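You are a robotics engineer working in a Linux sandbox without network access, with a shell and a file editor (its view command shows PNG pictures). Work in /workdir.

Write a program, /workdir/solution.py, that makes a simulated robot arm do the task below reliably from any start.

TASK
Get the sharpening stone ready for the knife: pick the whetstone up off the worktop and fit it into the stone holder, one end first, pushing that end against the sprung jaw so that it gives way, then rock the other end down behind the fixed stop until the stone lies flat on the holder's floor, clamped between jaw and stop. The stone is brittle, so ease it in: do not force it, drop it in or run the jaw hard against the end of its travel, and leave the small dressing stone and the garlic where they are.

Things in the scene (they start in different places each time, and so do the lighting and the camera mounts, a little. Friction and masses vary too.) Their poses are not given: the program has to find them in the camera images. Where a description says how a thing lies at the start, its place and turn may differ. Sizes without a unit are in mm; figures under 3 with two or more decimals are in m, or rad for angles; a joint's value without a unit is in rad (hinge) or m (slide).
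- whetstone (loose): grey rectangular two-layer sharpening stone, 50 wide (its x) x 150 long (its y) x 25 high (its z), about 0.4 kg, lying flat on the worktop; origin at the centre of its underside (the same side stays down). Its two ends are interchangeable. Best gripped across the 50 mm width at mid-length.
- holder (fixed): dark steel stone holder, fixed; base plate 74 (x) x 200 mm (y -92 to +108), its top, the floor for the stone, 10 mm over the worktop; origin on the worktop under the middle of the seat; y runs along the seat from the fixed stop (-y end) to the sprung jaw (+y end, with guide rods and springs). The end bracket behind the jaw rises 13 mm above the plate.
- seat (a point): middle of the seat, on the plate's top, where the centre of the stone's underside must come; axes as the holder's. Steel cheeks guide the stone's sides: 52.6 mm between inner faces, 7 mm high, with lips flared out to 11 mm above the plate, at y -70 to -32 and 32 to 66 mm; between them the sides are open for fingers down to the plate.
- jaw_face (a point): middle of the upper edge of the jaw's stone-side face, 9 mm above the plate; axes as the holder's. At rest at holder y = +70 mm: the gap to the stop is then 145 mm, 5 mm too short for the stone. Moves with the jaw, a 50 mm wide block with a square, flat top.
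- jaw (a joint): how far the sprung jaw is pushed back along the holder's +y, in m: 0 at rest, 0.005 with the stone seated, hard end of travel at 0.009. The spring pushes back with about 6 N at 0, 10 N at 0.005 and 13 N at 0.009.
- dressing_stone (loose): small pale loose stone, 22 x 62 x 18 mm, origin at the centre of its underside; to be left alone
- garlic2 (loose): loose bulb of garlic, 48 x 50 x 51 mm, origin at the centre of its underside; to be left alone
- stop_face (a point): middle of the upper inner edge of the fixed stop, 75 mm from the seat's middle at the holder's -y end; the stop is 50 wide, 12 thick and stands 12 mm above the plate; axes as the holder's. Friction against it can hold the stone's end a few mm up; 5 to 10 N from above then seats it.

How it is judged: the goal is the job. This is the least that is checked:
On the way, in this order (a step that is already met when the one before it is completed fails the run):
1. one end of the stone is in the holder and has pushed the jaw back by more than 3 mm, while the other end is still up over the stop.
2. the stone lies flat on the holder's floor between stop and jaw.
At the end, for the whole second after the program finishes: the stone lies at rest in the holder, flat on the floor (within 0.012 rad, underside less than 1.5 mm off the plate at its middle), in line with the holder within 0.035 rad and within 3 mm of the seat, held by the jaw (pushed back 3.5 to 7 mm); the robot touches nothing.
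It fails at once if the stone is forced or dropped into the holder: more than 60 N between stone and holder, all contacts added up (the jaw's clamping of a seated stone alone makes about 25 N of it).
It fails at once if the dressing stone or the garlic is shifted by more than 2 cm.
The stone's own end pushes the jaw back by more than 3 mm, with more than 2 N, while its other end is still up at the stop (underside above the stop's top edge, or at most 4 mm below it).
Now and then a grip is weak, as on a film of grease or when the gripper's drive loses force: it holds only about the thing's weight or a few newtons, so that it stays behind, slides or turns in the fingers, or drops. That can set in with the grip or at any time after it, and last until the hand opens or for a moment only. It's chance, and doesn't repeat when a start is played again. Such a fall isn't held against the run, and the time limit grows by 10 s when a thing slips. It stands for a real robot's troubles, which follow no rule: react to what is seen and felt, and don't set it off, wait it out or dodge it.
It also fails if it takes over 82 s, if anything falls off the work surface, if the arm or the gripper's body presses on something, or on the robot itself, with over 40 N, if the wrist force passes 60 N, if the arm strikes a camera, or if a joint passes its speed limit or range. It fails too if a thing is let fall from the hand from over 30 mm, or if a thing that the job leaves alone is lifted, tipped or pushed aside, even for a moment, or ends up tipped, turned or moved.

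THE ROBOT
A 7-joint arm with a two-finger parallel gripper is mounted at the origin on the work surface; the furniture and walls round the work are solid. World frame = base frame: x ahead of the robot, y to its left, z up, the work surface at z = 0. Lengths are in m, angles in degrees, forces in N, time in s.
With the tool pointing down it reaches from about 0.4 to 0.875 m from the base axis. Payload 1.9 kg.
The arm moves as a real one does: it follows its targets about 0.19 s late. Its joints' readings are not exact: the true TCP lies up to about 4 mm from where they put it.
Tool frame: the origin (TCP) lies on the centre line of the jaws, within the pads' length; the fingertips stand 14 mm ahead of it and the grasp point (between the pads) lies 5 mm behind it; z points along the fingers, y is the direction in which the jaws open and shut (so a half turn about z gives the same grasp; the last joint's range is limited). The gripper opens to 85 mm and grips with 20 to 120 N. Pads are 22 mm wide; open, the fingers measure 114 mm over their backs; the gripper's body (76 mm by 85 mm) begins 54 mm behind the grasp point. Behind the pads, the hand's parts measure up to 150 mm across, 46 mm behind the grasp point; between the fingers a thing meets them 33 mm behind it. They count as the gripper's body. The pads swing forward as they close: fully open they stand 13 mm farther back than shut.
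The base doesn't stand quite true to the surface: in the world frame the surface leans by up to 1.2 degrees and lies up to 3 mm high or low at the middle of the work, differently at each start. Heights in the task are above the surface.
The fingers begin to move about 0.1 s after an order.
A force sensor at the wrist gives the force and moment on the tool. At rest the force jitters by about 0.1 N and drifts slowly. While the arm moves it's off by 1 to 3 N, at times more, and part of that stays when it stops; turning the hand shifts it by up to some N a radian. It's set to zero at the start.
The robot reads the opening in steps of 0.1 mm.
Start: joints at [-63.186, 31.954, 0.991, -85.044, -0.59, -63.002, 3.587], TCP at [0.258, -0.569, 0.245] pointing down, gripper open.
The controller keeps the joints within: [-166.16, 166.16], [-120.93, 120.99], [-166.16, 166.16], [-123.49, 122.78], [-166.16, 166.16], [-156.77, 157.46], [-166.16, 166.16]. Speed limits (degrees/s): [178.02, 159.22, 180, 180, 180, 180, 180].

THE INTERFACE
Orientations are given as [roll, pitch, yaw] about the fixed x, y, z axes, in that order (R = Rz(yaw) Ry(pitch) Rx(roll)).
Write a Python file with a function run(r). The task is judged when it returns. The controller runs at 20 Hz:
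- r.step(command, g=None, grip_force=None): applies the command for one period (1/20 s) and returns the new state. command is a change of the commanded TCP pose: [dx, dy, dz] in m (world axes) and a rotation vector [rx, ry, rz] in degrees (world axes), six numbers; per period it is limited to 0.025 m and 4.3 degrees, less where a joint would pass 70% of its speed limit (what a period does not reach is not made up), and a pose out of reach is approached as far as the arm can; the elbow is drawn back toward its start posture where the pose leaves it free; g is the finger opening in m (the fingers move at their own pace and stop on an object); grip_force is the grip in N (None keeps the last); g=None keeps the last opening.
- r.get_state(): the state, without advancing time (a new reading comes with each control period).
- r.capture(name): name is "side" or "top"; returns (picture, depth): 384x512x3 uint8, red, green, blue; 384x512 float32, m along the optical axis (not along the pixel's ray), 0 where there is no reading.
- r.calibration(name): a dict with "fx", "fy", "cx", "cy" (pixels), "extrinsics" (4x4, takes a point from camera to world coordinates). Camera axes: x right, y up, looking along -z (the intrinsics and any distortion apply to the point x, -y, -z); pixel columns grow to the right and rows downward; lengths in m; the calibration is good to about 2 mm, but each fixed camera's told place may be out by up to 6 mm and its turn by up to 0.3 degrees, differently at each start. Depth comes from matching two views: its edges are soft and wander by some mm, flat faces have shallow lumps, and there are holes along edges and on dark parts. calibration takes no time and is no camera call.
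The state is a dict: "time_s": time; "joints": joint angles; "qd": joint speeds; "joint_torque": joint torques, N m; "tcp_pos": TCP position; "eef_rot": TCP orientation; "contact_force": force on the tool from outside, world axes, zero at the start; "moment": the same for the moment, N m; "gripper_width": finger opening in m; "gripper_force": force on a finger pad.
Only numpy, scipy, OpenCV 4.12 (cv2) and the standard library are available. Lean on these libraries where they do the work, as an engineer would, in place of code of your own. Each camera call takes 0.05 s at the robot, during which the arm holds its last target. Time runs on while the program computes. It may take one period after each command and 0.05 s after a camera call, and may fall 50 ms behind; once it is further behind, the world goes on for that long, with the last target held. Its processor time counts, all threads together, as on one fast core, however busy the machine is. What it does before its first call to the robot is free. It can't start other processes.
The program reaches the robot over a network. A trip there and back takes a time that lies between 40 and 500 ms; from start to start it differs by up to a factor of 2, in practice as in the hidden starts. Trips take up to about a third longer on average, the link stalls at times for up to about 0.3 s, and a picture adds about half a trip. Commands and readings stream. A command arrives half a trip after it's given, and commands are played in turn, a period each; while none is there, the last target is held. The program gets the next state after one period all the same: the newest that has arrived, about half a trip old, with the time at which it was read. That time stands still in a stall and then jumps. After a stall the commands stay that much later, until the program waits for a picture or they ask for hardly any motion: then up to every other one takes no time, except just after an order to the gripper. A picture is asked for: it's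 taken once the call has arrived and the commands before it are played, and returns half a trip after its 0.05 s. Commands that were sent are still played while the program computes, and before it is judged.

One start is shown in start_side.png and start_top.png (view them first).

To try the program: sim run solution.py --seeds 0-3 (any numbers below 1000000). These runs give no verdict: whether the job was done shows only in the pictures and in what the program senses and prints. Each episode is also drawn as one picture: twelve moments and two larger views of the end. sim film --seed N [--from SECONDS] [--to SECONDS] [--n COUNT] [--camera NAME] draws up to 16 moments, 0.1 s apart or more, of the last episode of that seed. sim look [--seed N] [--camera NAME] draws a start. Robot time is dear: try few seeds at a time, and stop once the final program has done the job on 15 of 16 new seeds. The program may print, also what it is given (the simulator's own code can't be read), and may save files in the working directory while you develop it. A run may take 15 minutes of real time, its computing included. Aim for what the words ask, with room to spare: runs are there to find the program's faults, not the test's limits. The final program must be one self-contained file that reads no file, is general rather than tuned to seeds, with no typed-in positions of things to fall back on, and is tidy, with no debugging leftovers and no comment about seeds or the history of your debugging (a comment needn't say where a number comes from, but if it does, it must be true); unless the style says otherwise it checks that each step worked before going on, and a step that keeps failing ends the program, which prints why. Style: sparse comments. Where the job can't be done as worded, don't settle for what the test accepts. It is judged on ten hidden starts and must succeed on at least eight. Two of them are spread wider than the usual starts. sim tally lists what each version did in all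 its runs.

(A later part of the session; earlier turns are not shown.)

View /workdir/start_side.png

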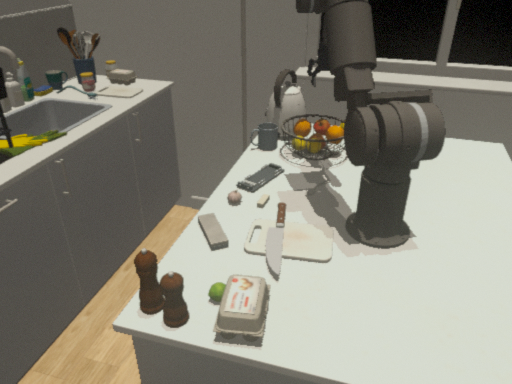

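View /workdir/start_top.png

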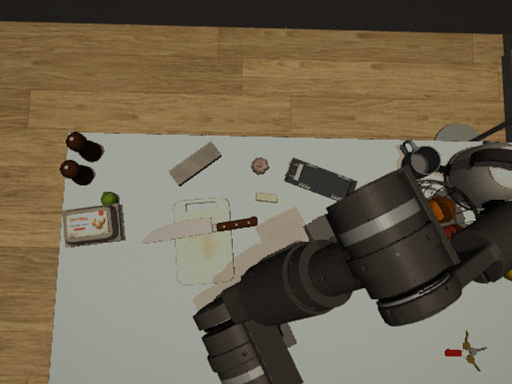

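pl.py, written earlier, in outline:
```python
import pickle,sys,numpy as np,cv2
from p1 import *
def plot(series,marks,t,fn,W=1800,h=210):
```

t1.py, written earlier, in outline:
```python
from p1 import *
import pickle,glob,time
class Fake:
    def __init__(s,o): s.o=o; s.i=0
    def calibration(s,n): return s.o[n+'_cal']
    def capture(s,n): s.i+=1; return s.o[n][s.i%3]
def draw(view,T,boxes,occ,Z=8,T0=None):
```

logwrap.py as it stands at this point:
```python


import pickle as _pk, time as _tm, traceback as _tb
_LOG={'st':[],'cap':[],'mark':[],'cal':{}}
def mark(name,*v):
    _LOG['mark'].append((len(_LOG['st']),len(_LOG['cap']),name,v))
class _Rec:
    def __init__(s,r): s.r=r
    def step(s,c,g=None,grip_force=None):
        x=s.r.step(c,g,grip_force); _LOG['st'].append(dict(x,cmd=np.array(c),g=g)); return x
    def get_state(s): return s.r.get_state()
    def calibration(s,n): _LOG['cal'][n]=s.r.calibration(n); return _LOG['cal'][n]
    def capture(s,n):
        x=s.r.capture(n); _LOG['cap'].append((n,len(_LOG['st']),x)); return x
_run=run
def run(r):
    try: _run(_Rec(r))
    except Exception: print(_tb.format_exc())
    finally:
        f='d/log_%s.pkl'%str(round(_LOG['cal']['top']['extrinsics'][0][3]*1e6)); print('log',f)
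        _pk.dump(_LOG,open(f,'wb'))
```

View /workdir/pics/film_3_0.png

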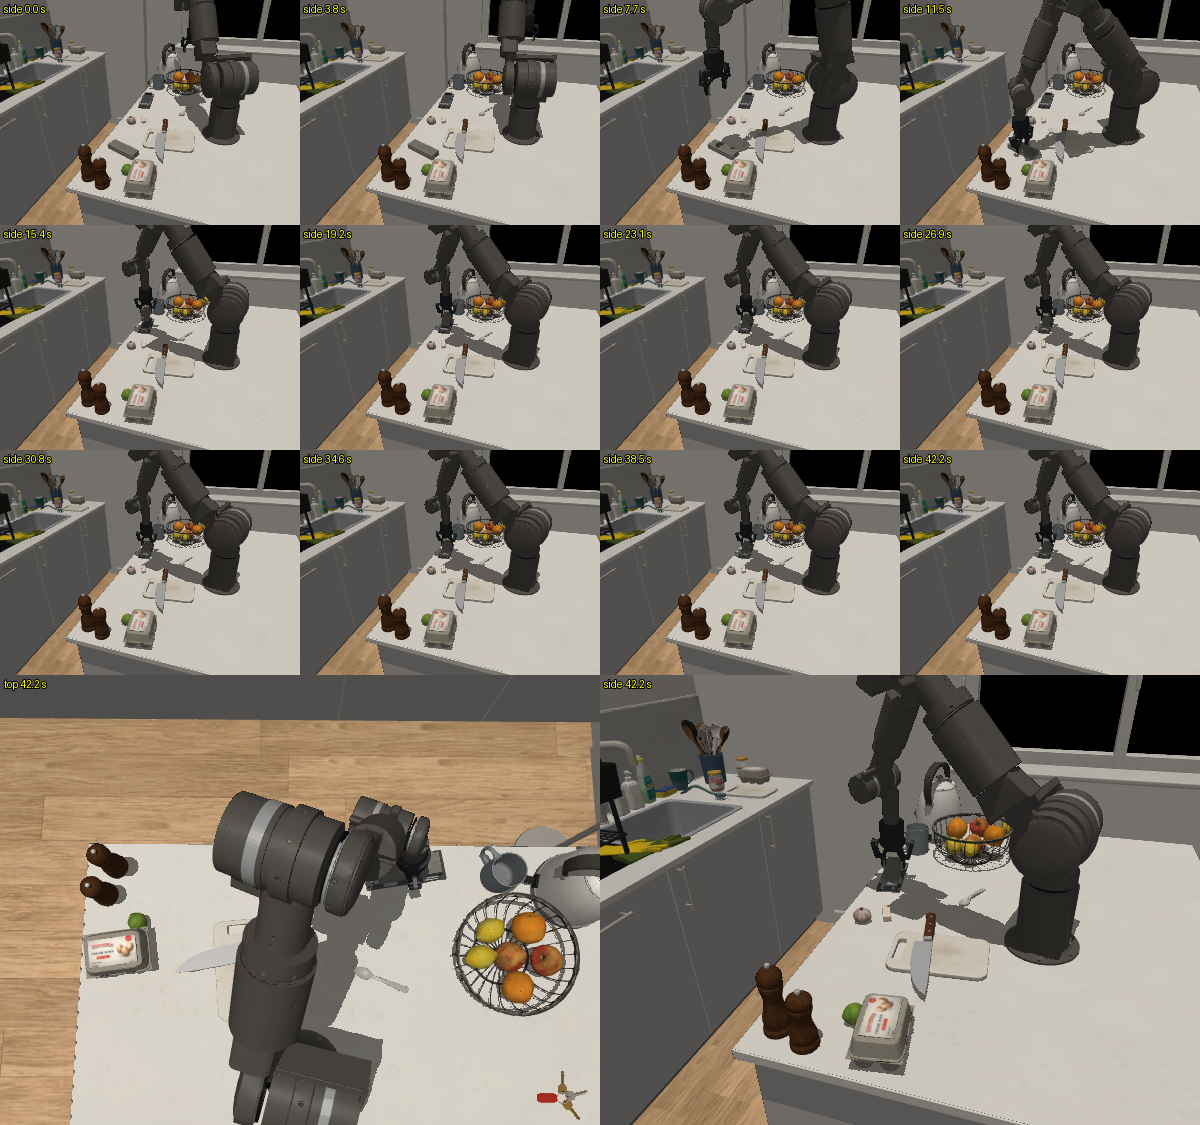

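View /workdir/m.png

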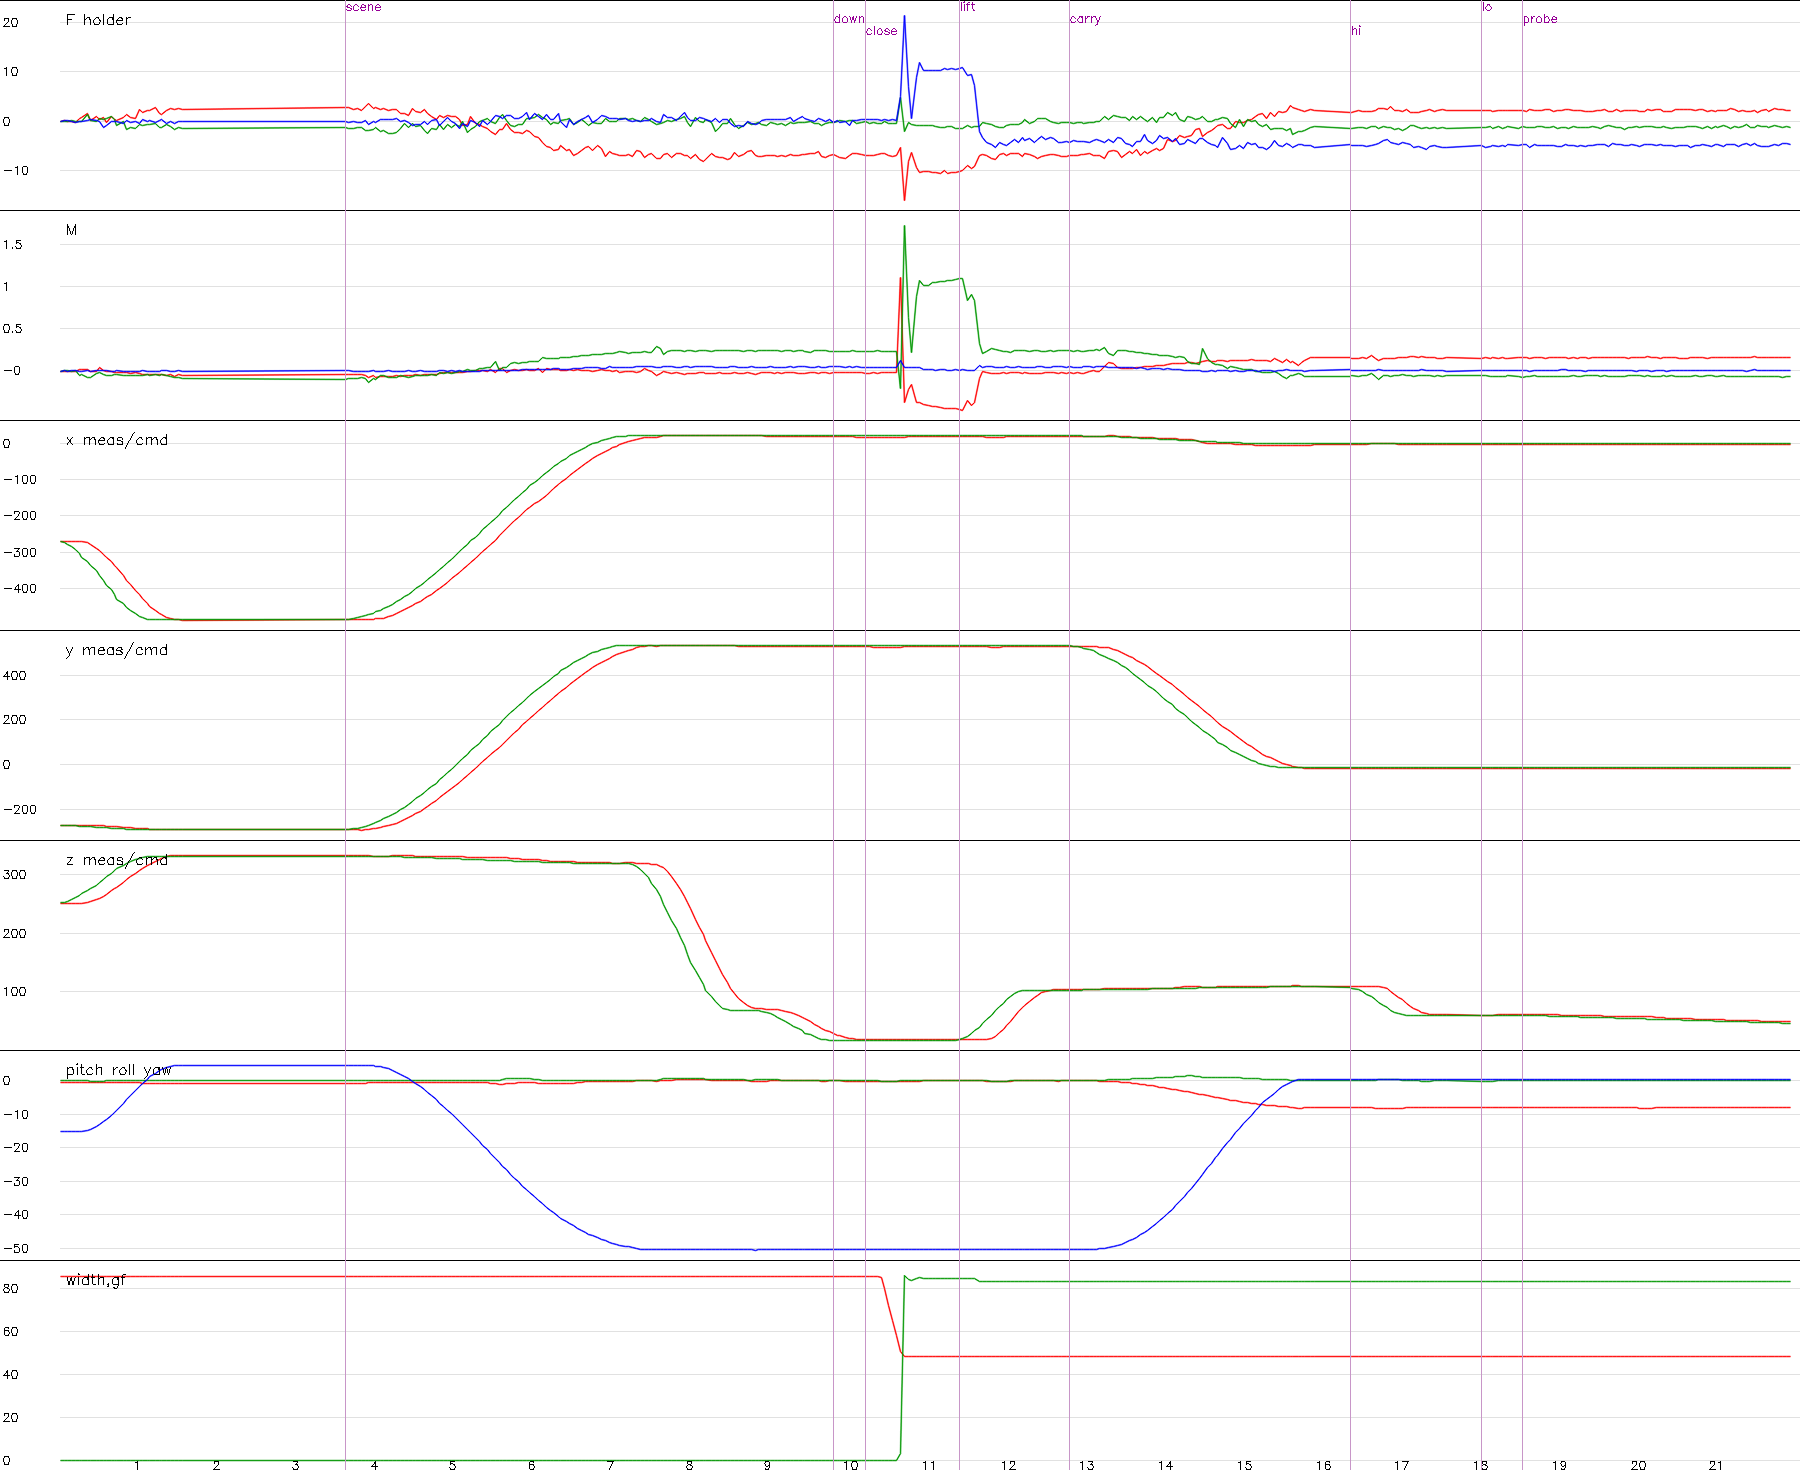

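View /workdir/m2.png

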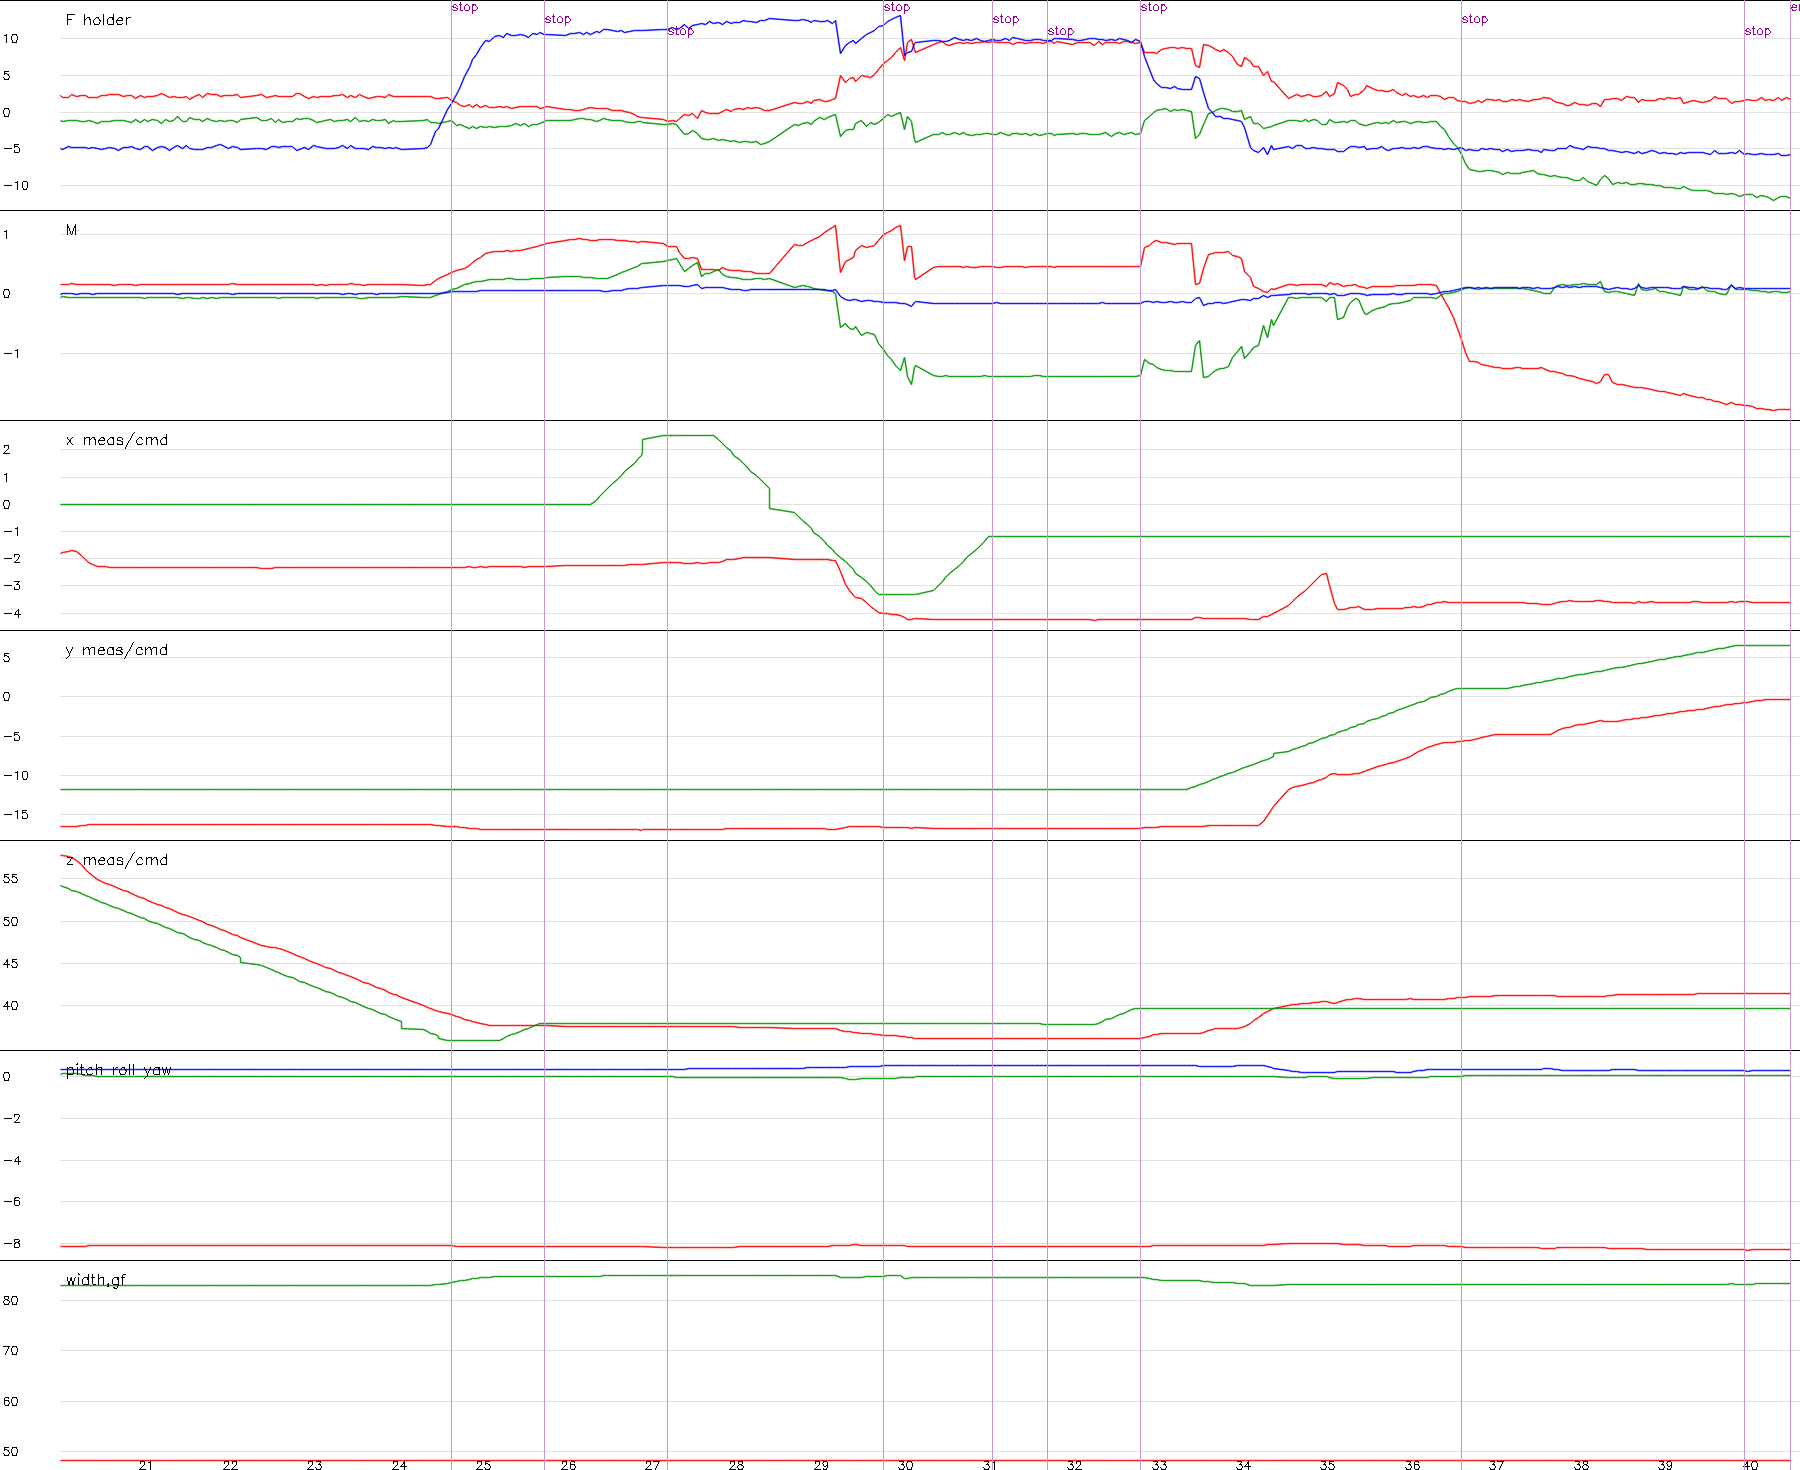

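```bash
cd /workdir; cat > a1.py <<'E'
from pl import *
L,A=load('d/log_199100.pkl'); t=A['time_s']
sc=[x for x in L['mark'] if x[2]=='scene'][0][3]; Hh=sc[0]@sc[1]; R=Hh[:3,:3]
p=A['tcp_pos']; c=p[0]+np.cumsum(A['cmd'][:,:3],0)
cd=np.vstack([np.repeat(c[:1],6,0),c[:-6]])
m=t>17.5
q=A['joints'][m]-A['joints'][m][-1]
plot([('meas-cmd(delayed) world',np.clip((p-cd)*1e3,-10,10)),('q1-4',np.clip(A['joints'][:,:4]-A['joints'][-1,:4],-2,2)),('q5-7',np.clip(A['joints'][:,4:]-A['joints'][-1,4:],-2,2)),('tau1,3',A['joint_torque'][:,[0,2]]),('tau2,4',A['joint_torque'][:,[1,3]]),('tau567',A['joint_torque'][:,4:]),('q',A['joints'][:,[1,3,5,6]])],[],t,'m2.png')
from t1 import Fake,draw,S
class F2:
    def __init__(s,i): s.i=i-1
    def calibration(s,n): return L['cal'][n]
    def capture(s,n): s.i+=1; return L['cap'][s.i][2]
rows=[]
for x in L['mark']:
    if x[2] in('hi','lo','end'):
        v=View(F2(x[1]),'side',2,sc[3]); T=inv(sc[0])@x[3][1]@inv(x[3][2])
        occ=[STONE]+HAND
        T2=fit_edges(v,T,[STONE],occ,np.array([[2*MM,0,0,0,0,0],[0,2*MM,0,0,0,0]]),(5,5))
        print(S(inv(T)@T2),S(inv(sc[1])@T2))
        rows.append(np.hstack([draw(v,T,[STONE],occ,6),draw(v,T2,[STONE],occ,6),draw(v,T2,[STONE*.01+.03],[],6)]))
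cv2.imwrite('m.png',np.vstack(rows))
E
python3 a1.py
```

View /workdir/m2.png

View /workdir/m.png

```text
[ 0.6  3.  -0. ] yaw -0.00 [ -2.6 -15.5  90.7] yaw -0.41
[ 0.3  4.7 -0. ] yaw 0.00 [ -2.1 -14.1  42.5] yaw -0.33
[ 1.1 13.4 -0. ] yaw -0.00 [-2.5 10.2 21.7] yaw -0.28
```

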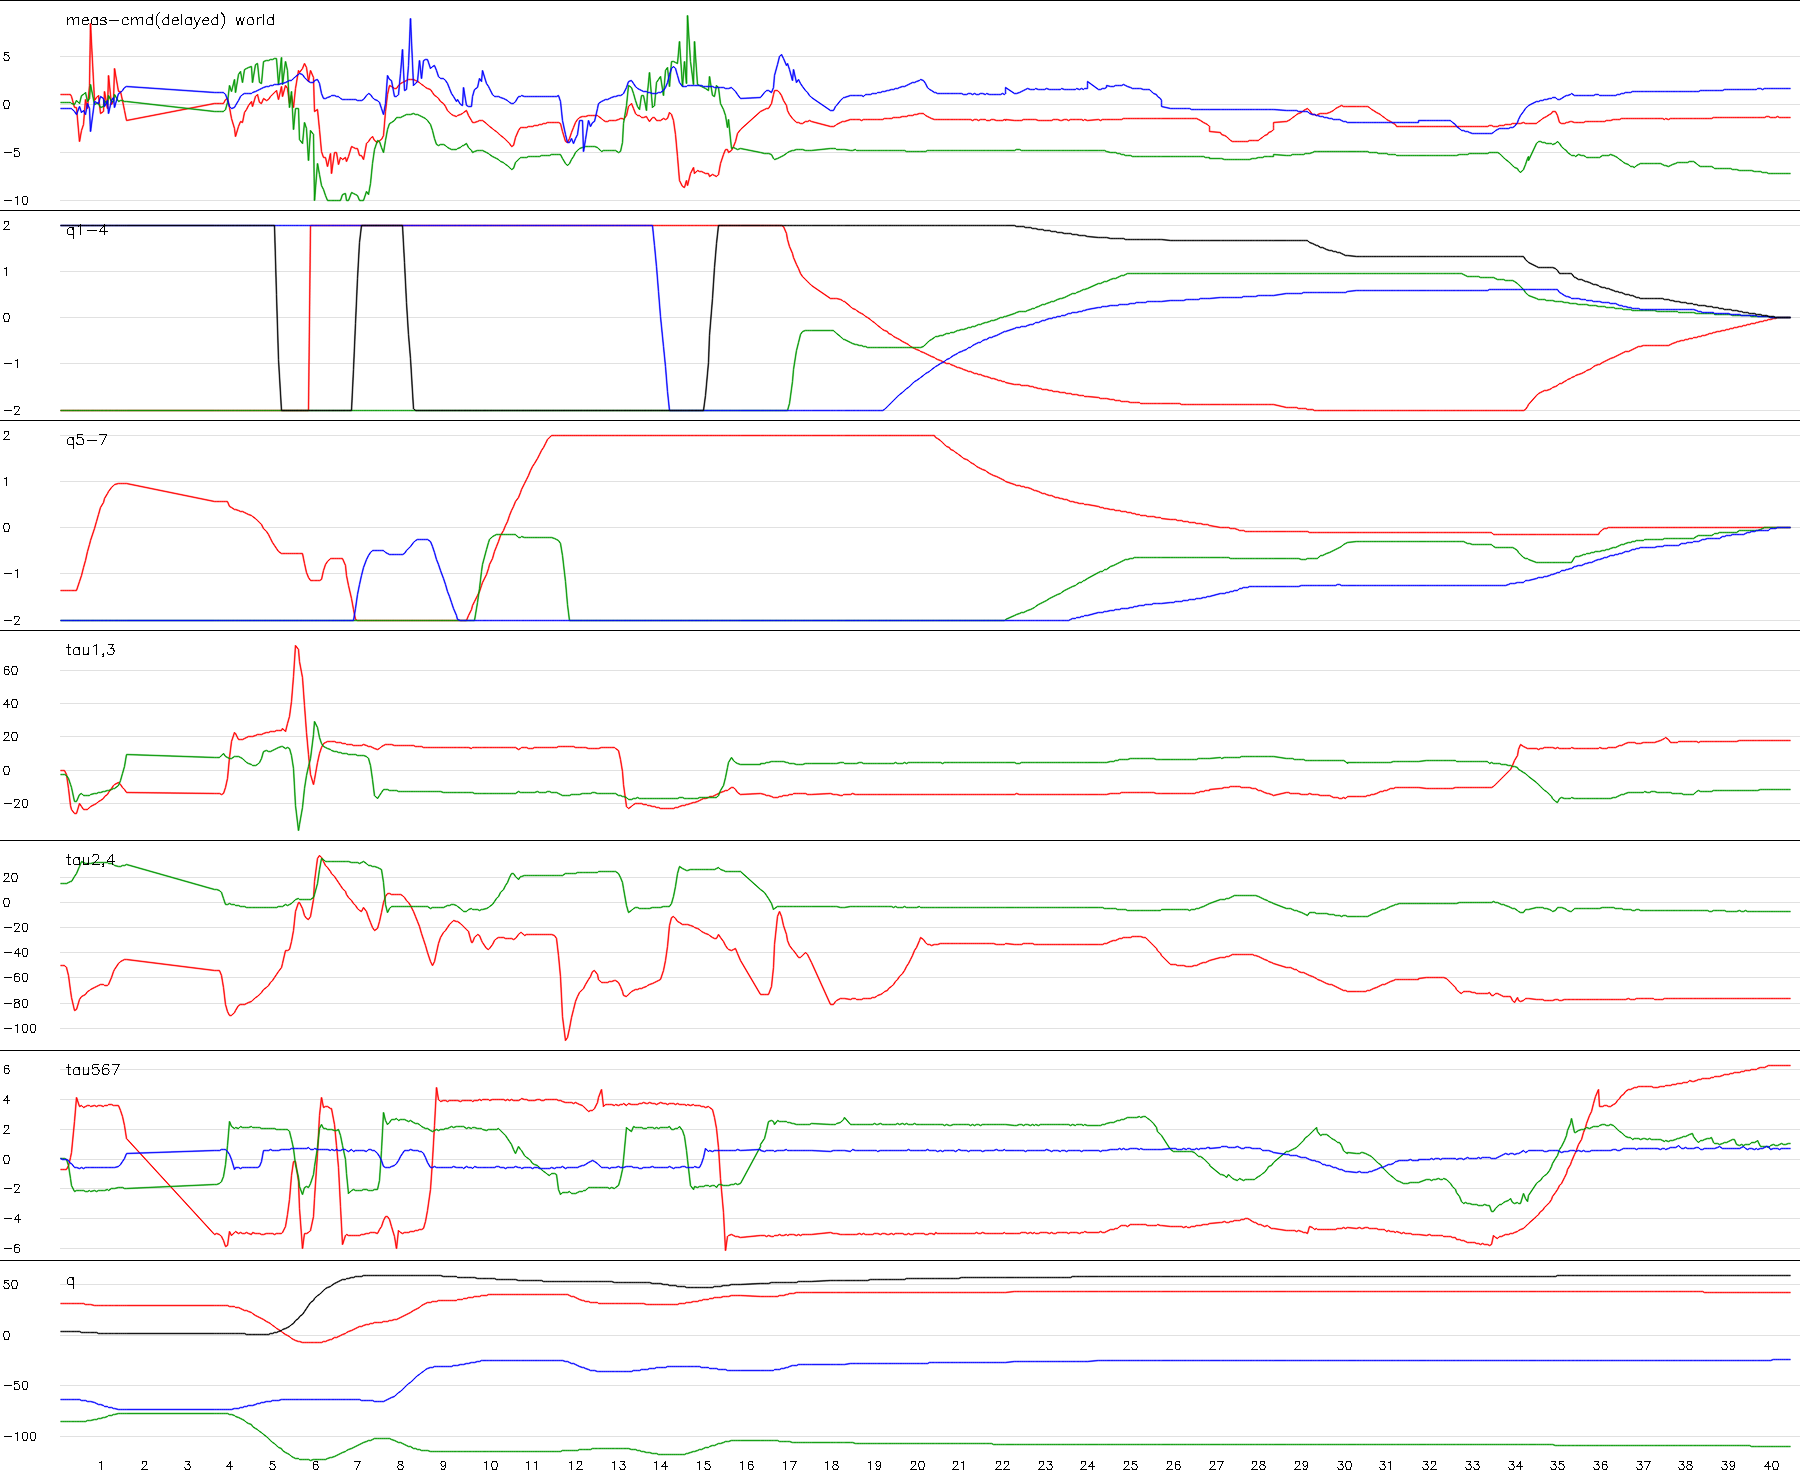

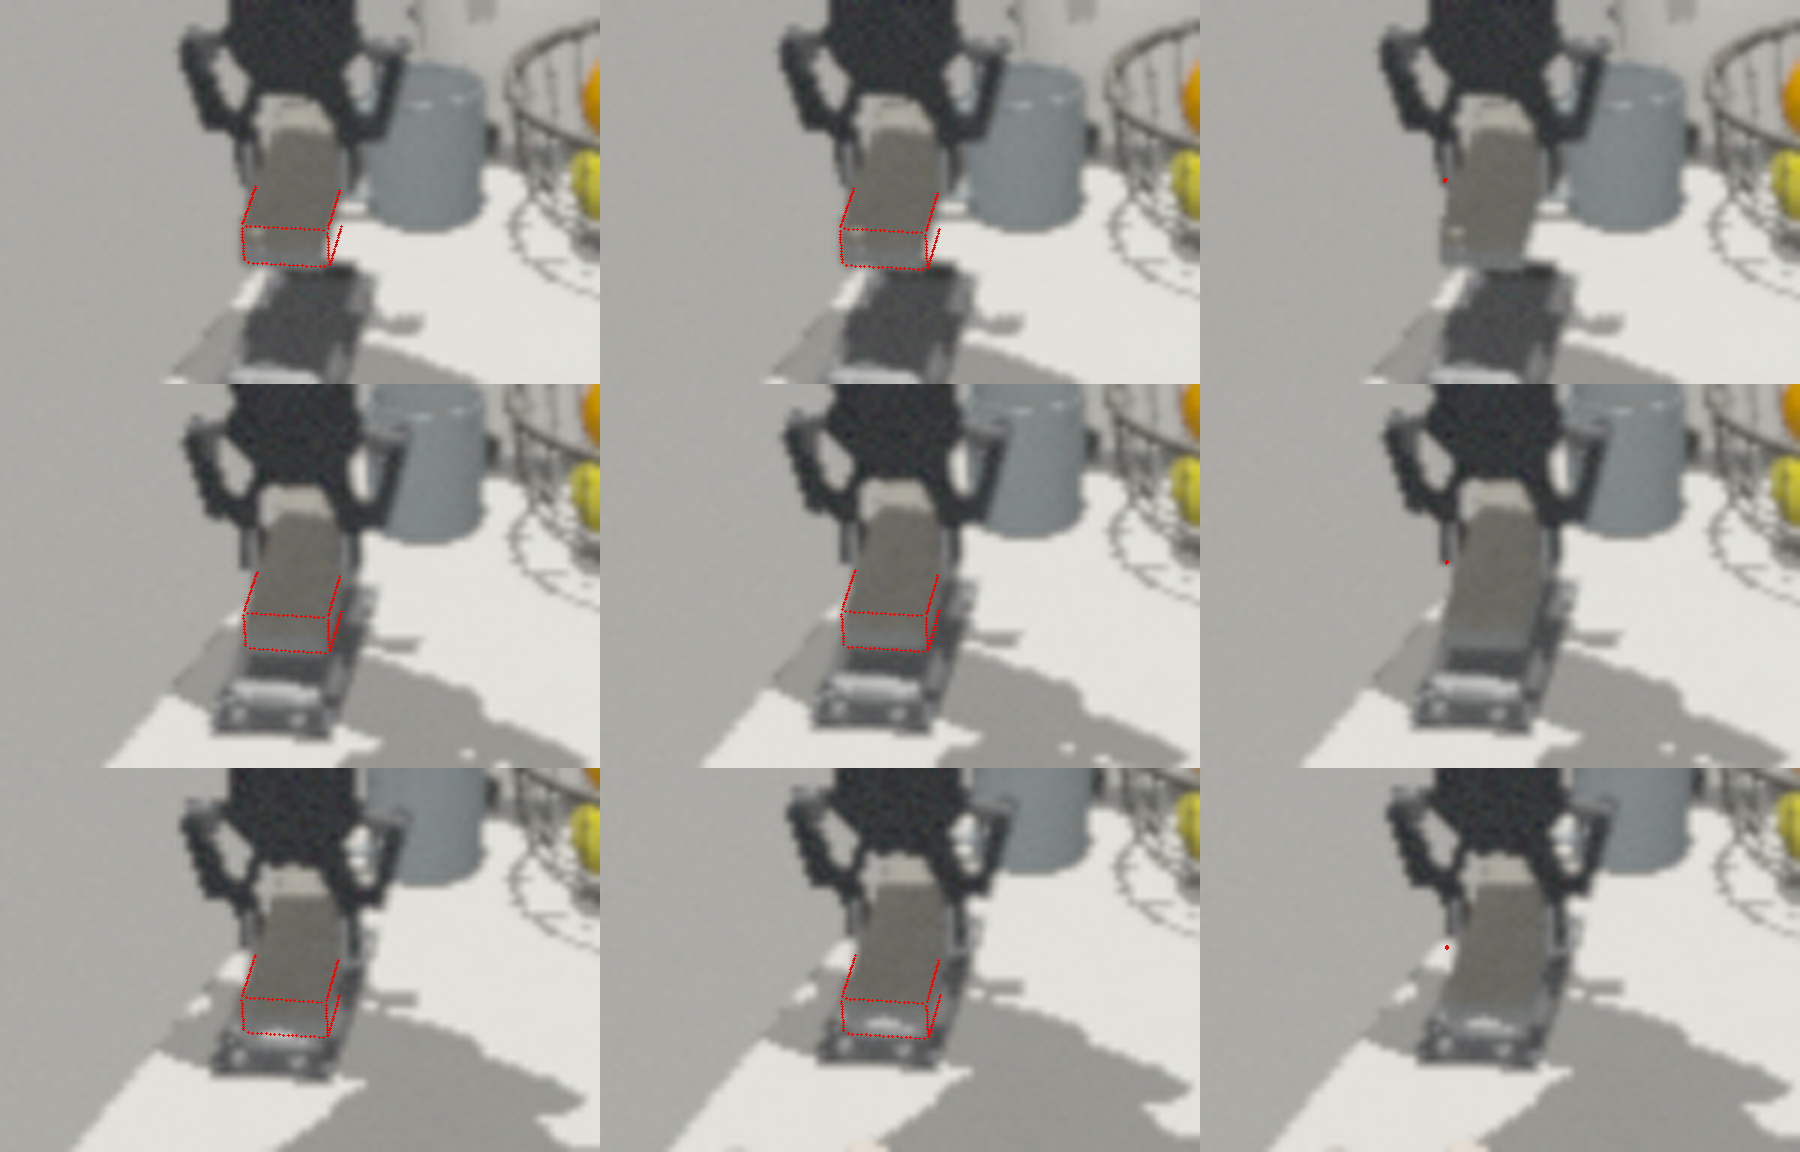

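```bash
cd /workdir; python3 - <<'E'
s=open('e1.py').read()
s=s[:s.index('def run')]+'''
def run(r):
    a=Arm(r); r.calibration('top'); mark('scene',np.eye(4),np.eye(4))
    a.move(pose((0,0,.08))@a.target)
    for k in range(1): 
        A=a.target
        for u in np.arange(1,31)/30:
            u=u*u*(3-2*u); a.step(pose((0,0,0),(0,0,.7*u))@A)
    T=pose((.47,-.22,.12),(0,0,-np.pi/2))@pose(rotvec=(np.pi,0,0)); a.move(T); a.wait(3)
    a.move(pose((0,0,-.02))@T,.02); T=a.target; a.wait(1)
    for ax in range(3):
        e=np.eye(3)[ax]*MM; mark('xyz'[ax])
        for v in (2,4,2,0,-2,3,0):
            a.step(pose(e*v)@T); a.wait(1.0)
    mark('overdrive')
    for ax in (0,2):
      e=np.eye(3)[ax]*MM
      for v,o in ((2,3),(0,-3),(2,5),(0,-5)):
        a.step(pose(e*(v+o))@T); a.wait(.1); a.step(pose(e*v)@T); a.wait(.9)
    mark('rock')
    P=T@pose((.075,0,.018))
    for th in list(np.linspace(0,7,30))+[7]*10: a.step(P@pose(rotvec=(0,-np.radians(th),0))@inv(P)@T)
    for y in list(np.linspace(0,15,60))+[15]*10: a.step(pose((0,-y*MM,0))@P@pose(rotvec=(0,-np.radians(7),0))@inv(P)@T)
    for th in list(np.linspace(7,0,60))+[0]*15: a.step(pose((0,-15*MM,0))@P@pose(rotvec=(0,-np.radians(th),0))@inv(P)@T)
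'''
open('e2.py','w').write(s)
E
cat p1.py e2.py logwrap.py > x.py; sim run x.py --seeds 1
```

```text
seed 1: ran (50.65 s)
  peaks (forces smoothed over 0.04 s; joint_speed as a share of its limit): {'wrist_N': 1.25, 'joint_speed': 0.26}
  printed:
    log d/log_220654.pkl
seed 1 drawn, picture: /workdir/pics/film_4_1.png
1 run
```

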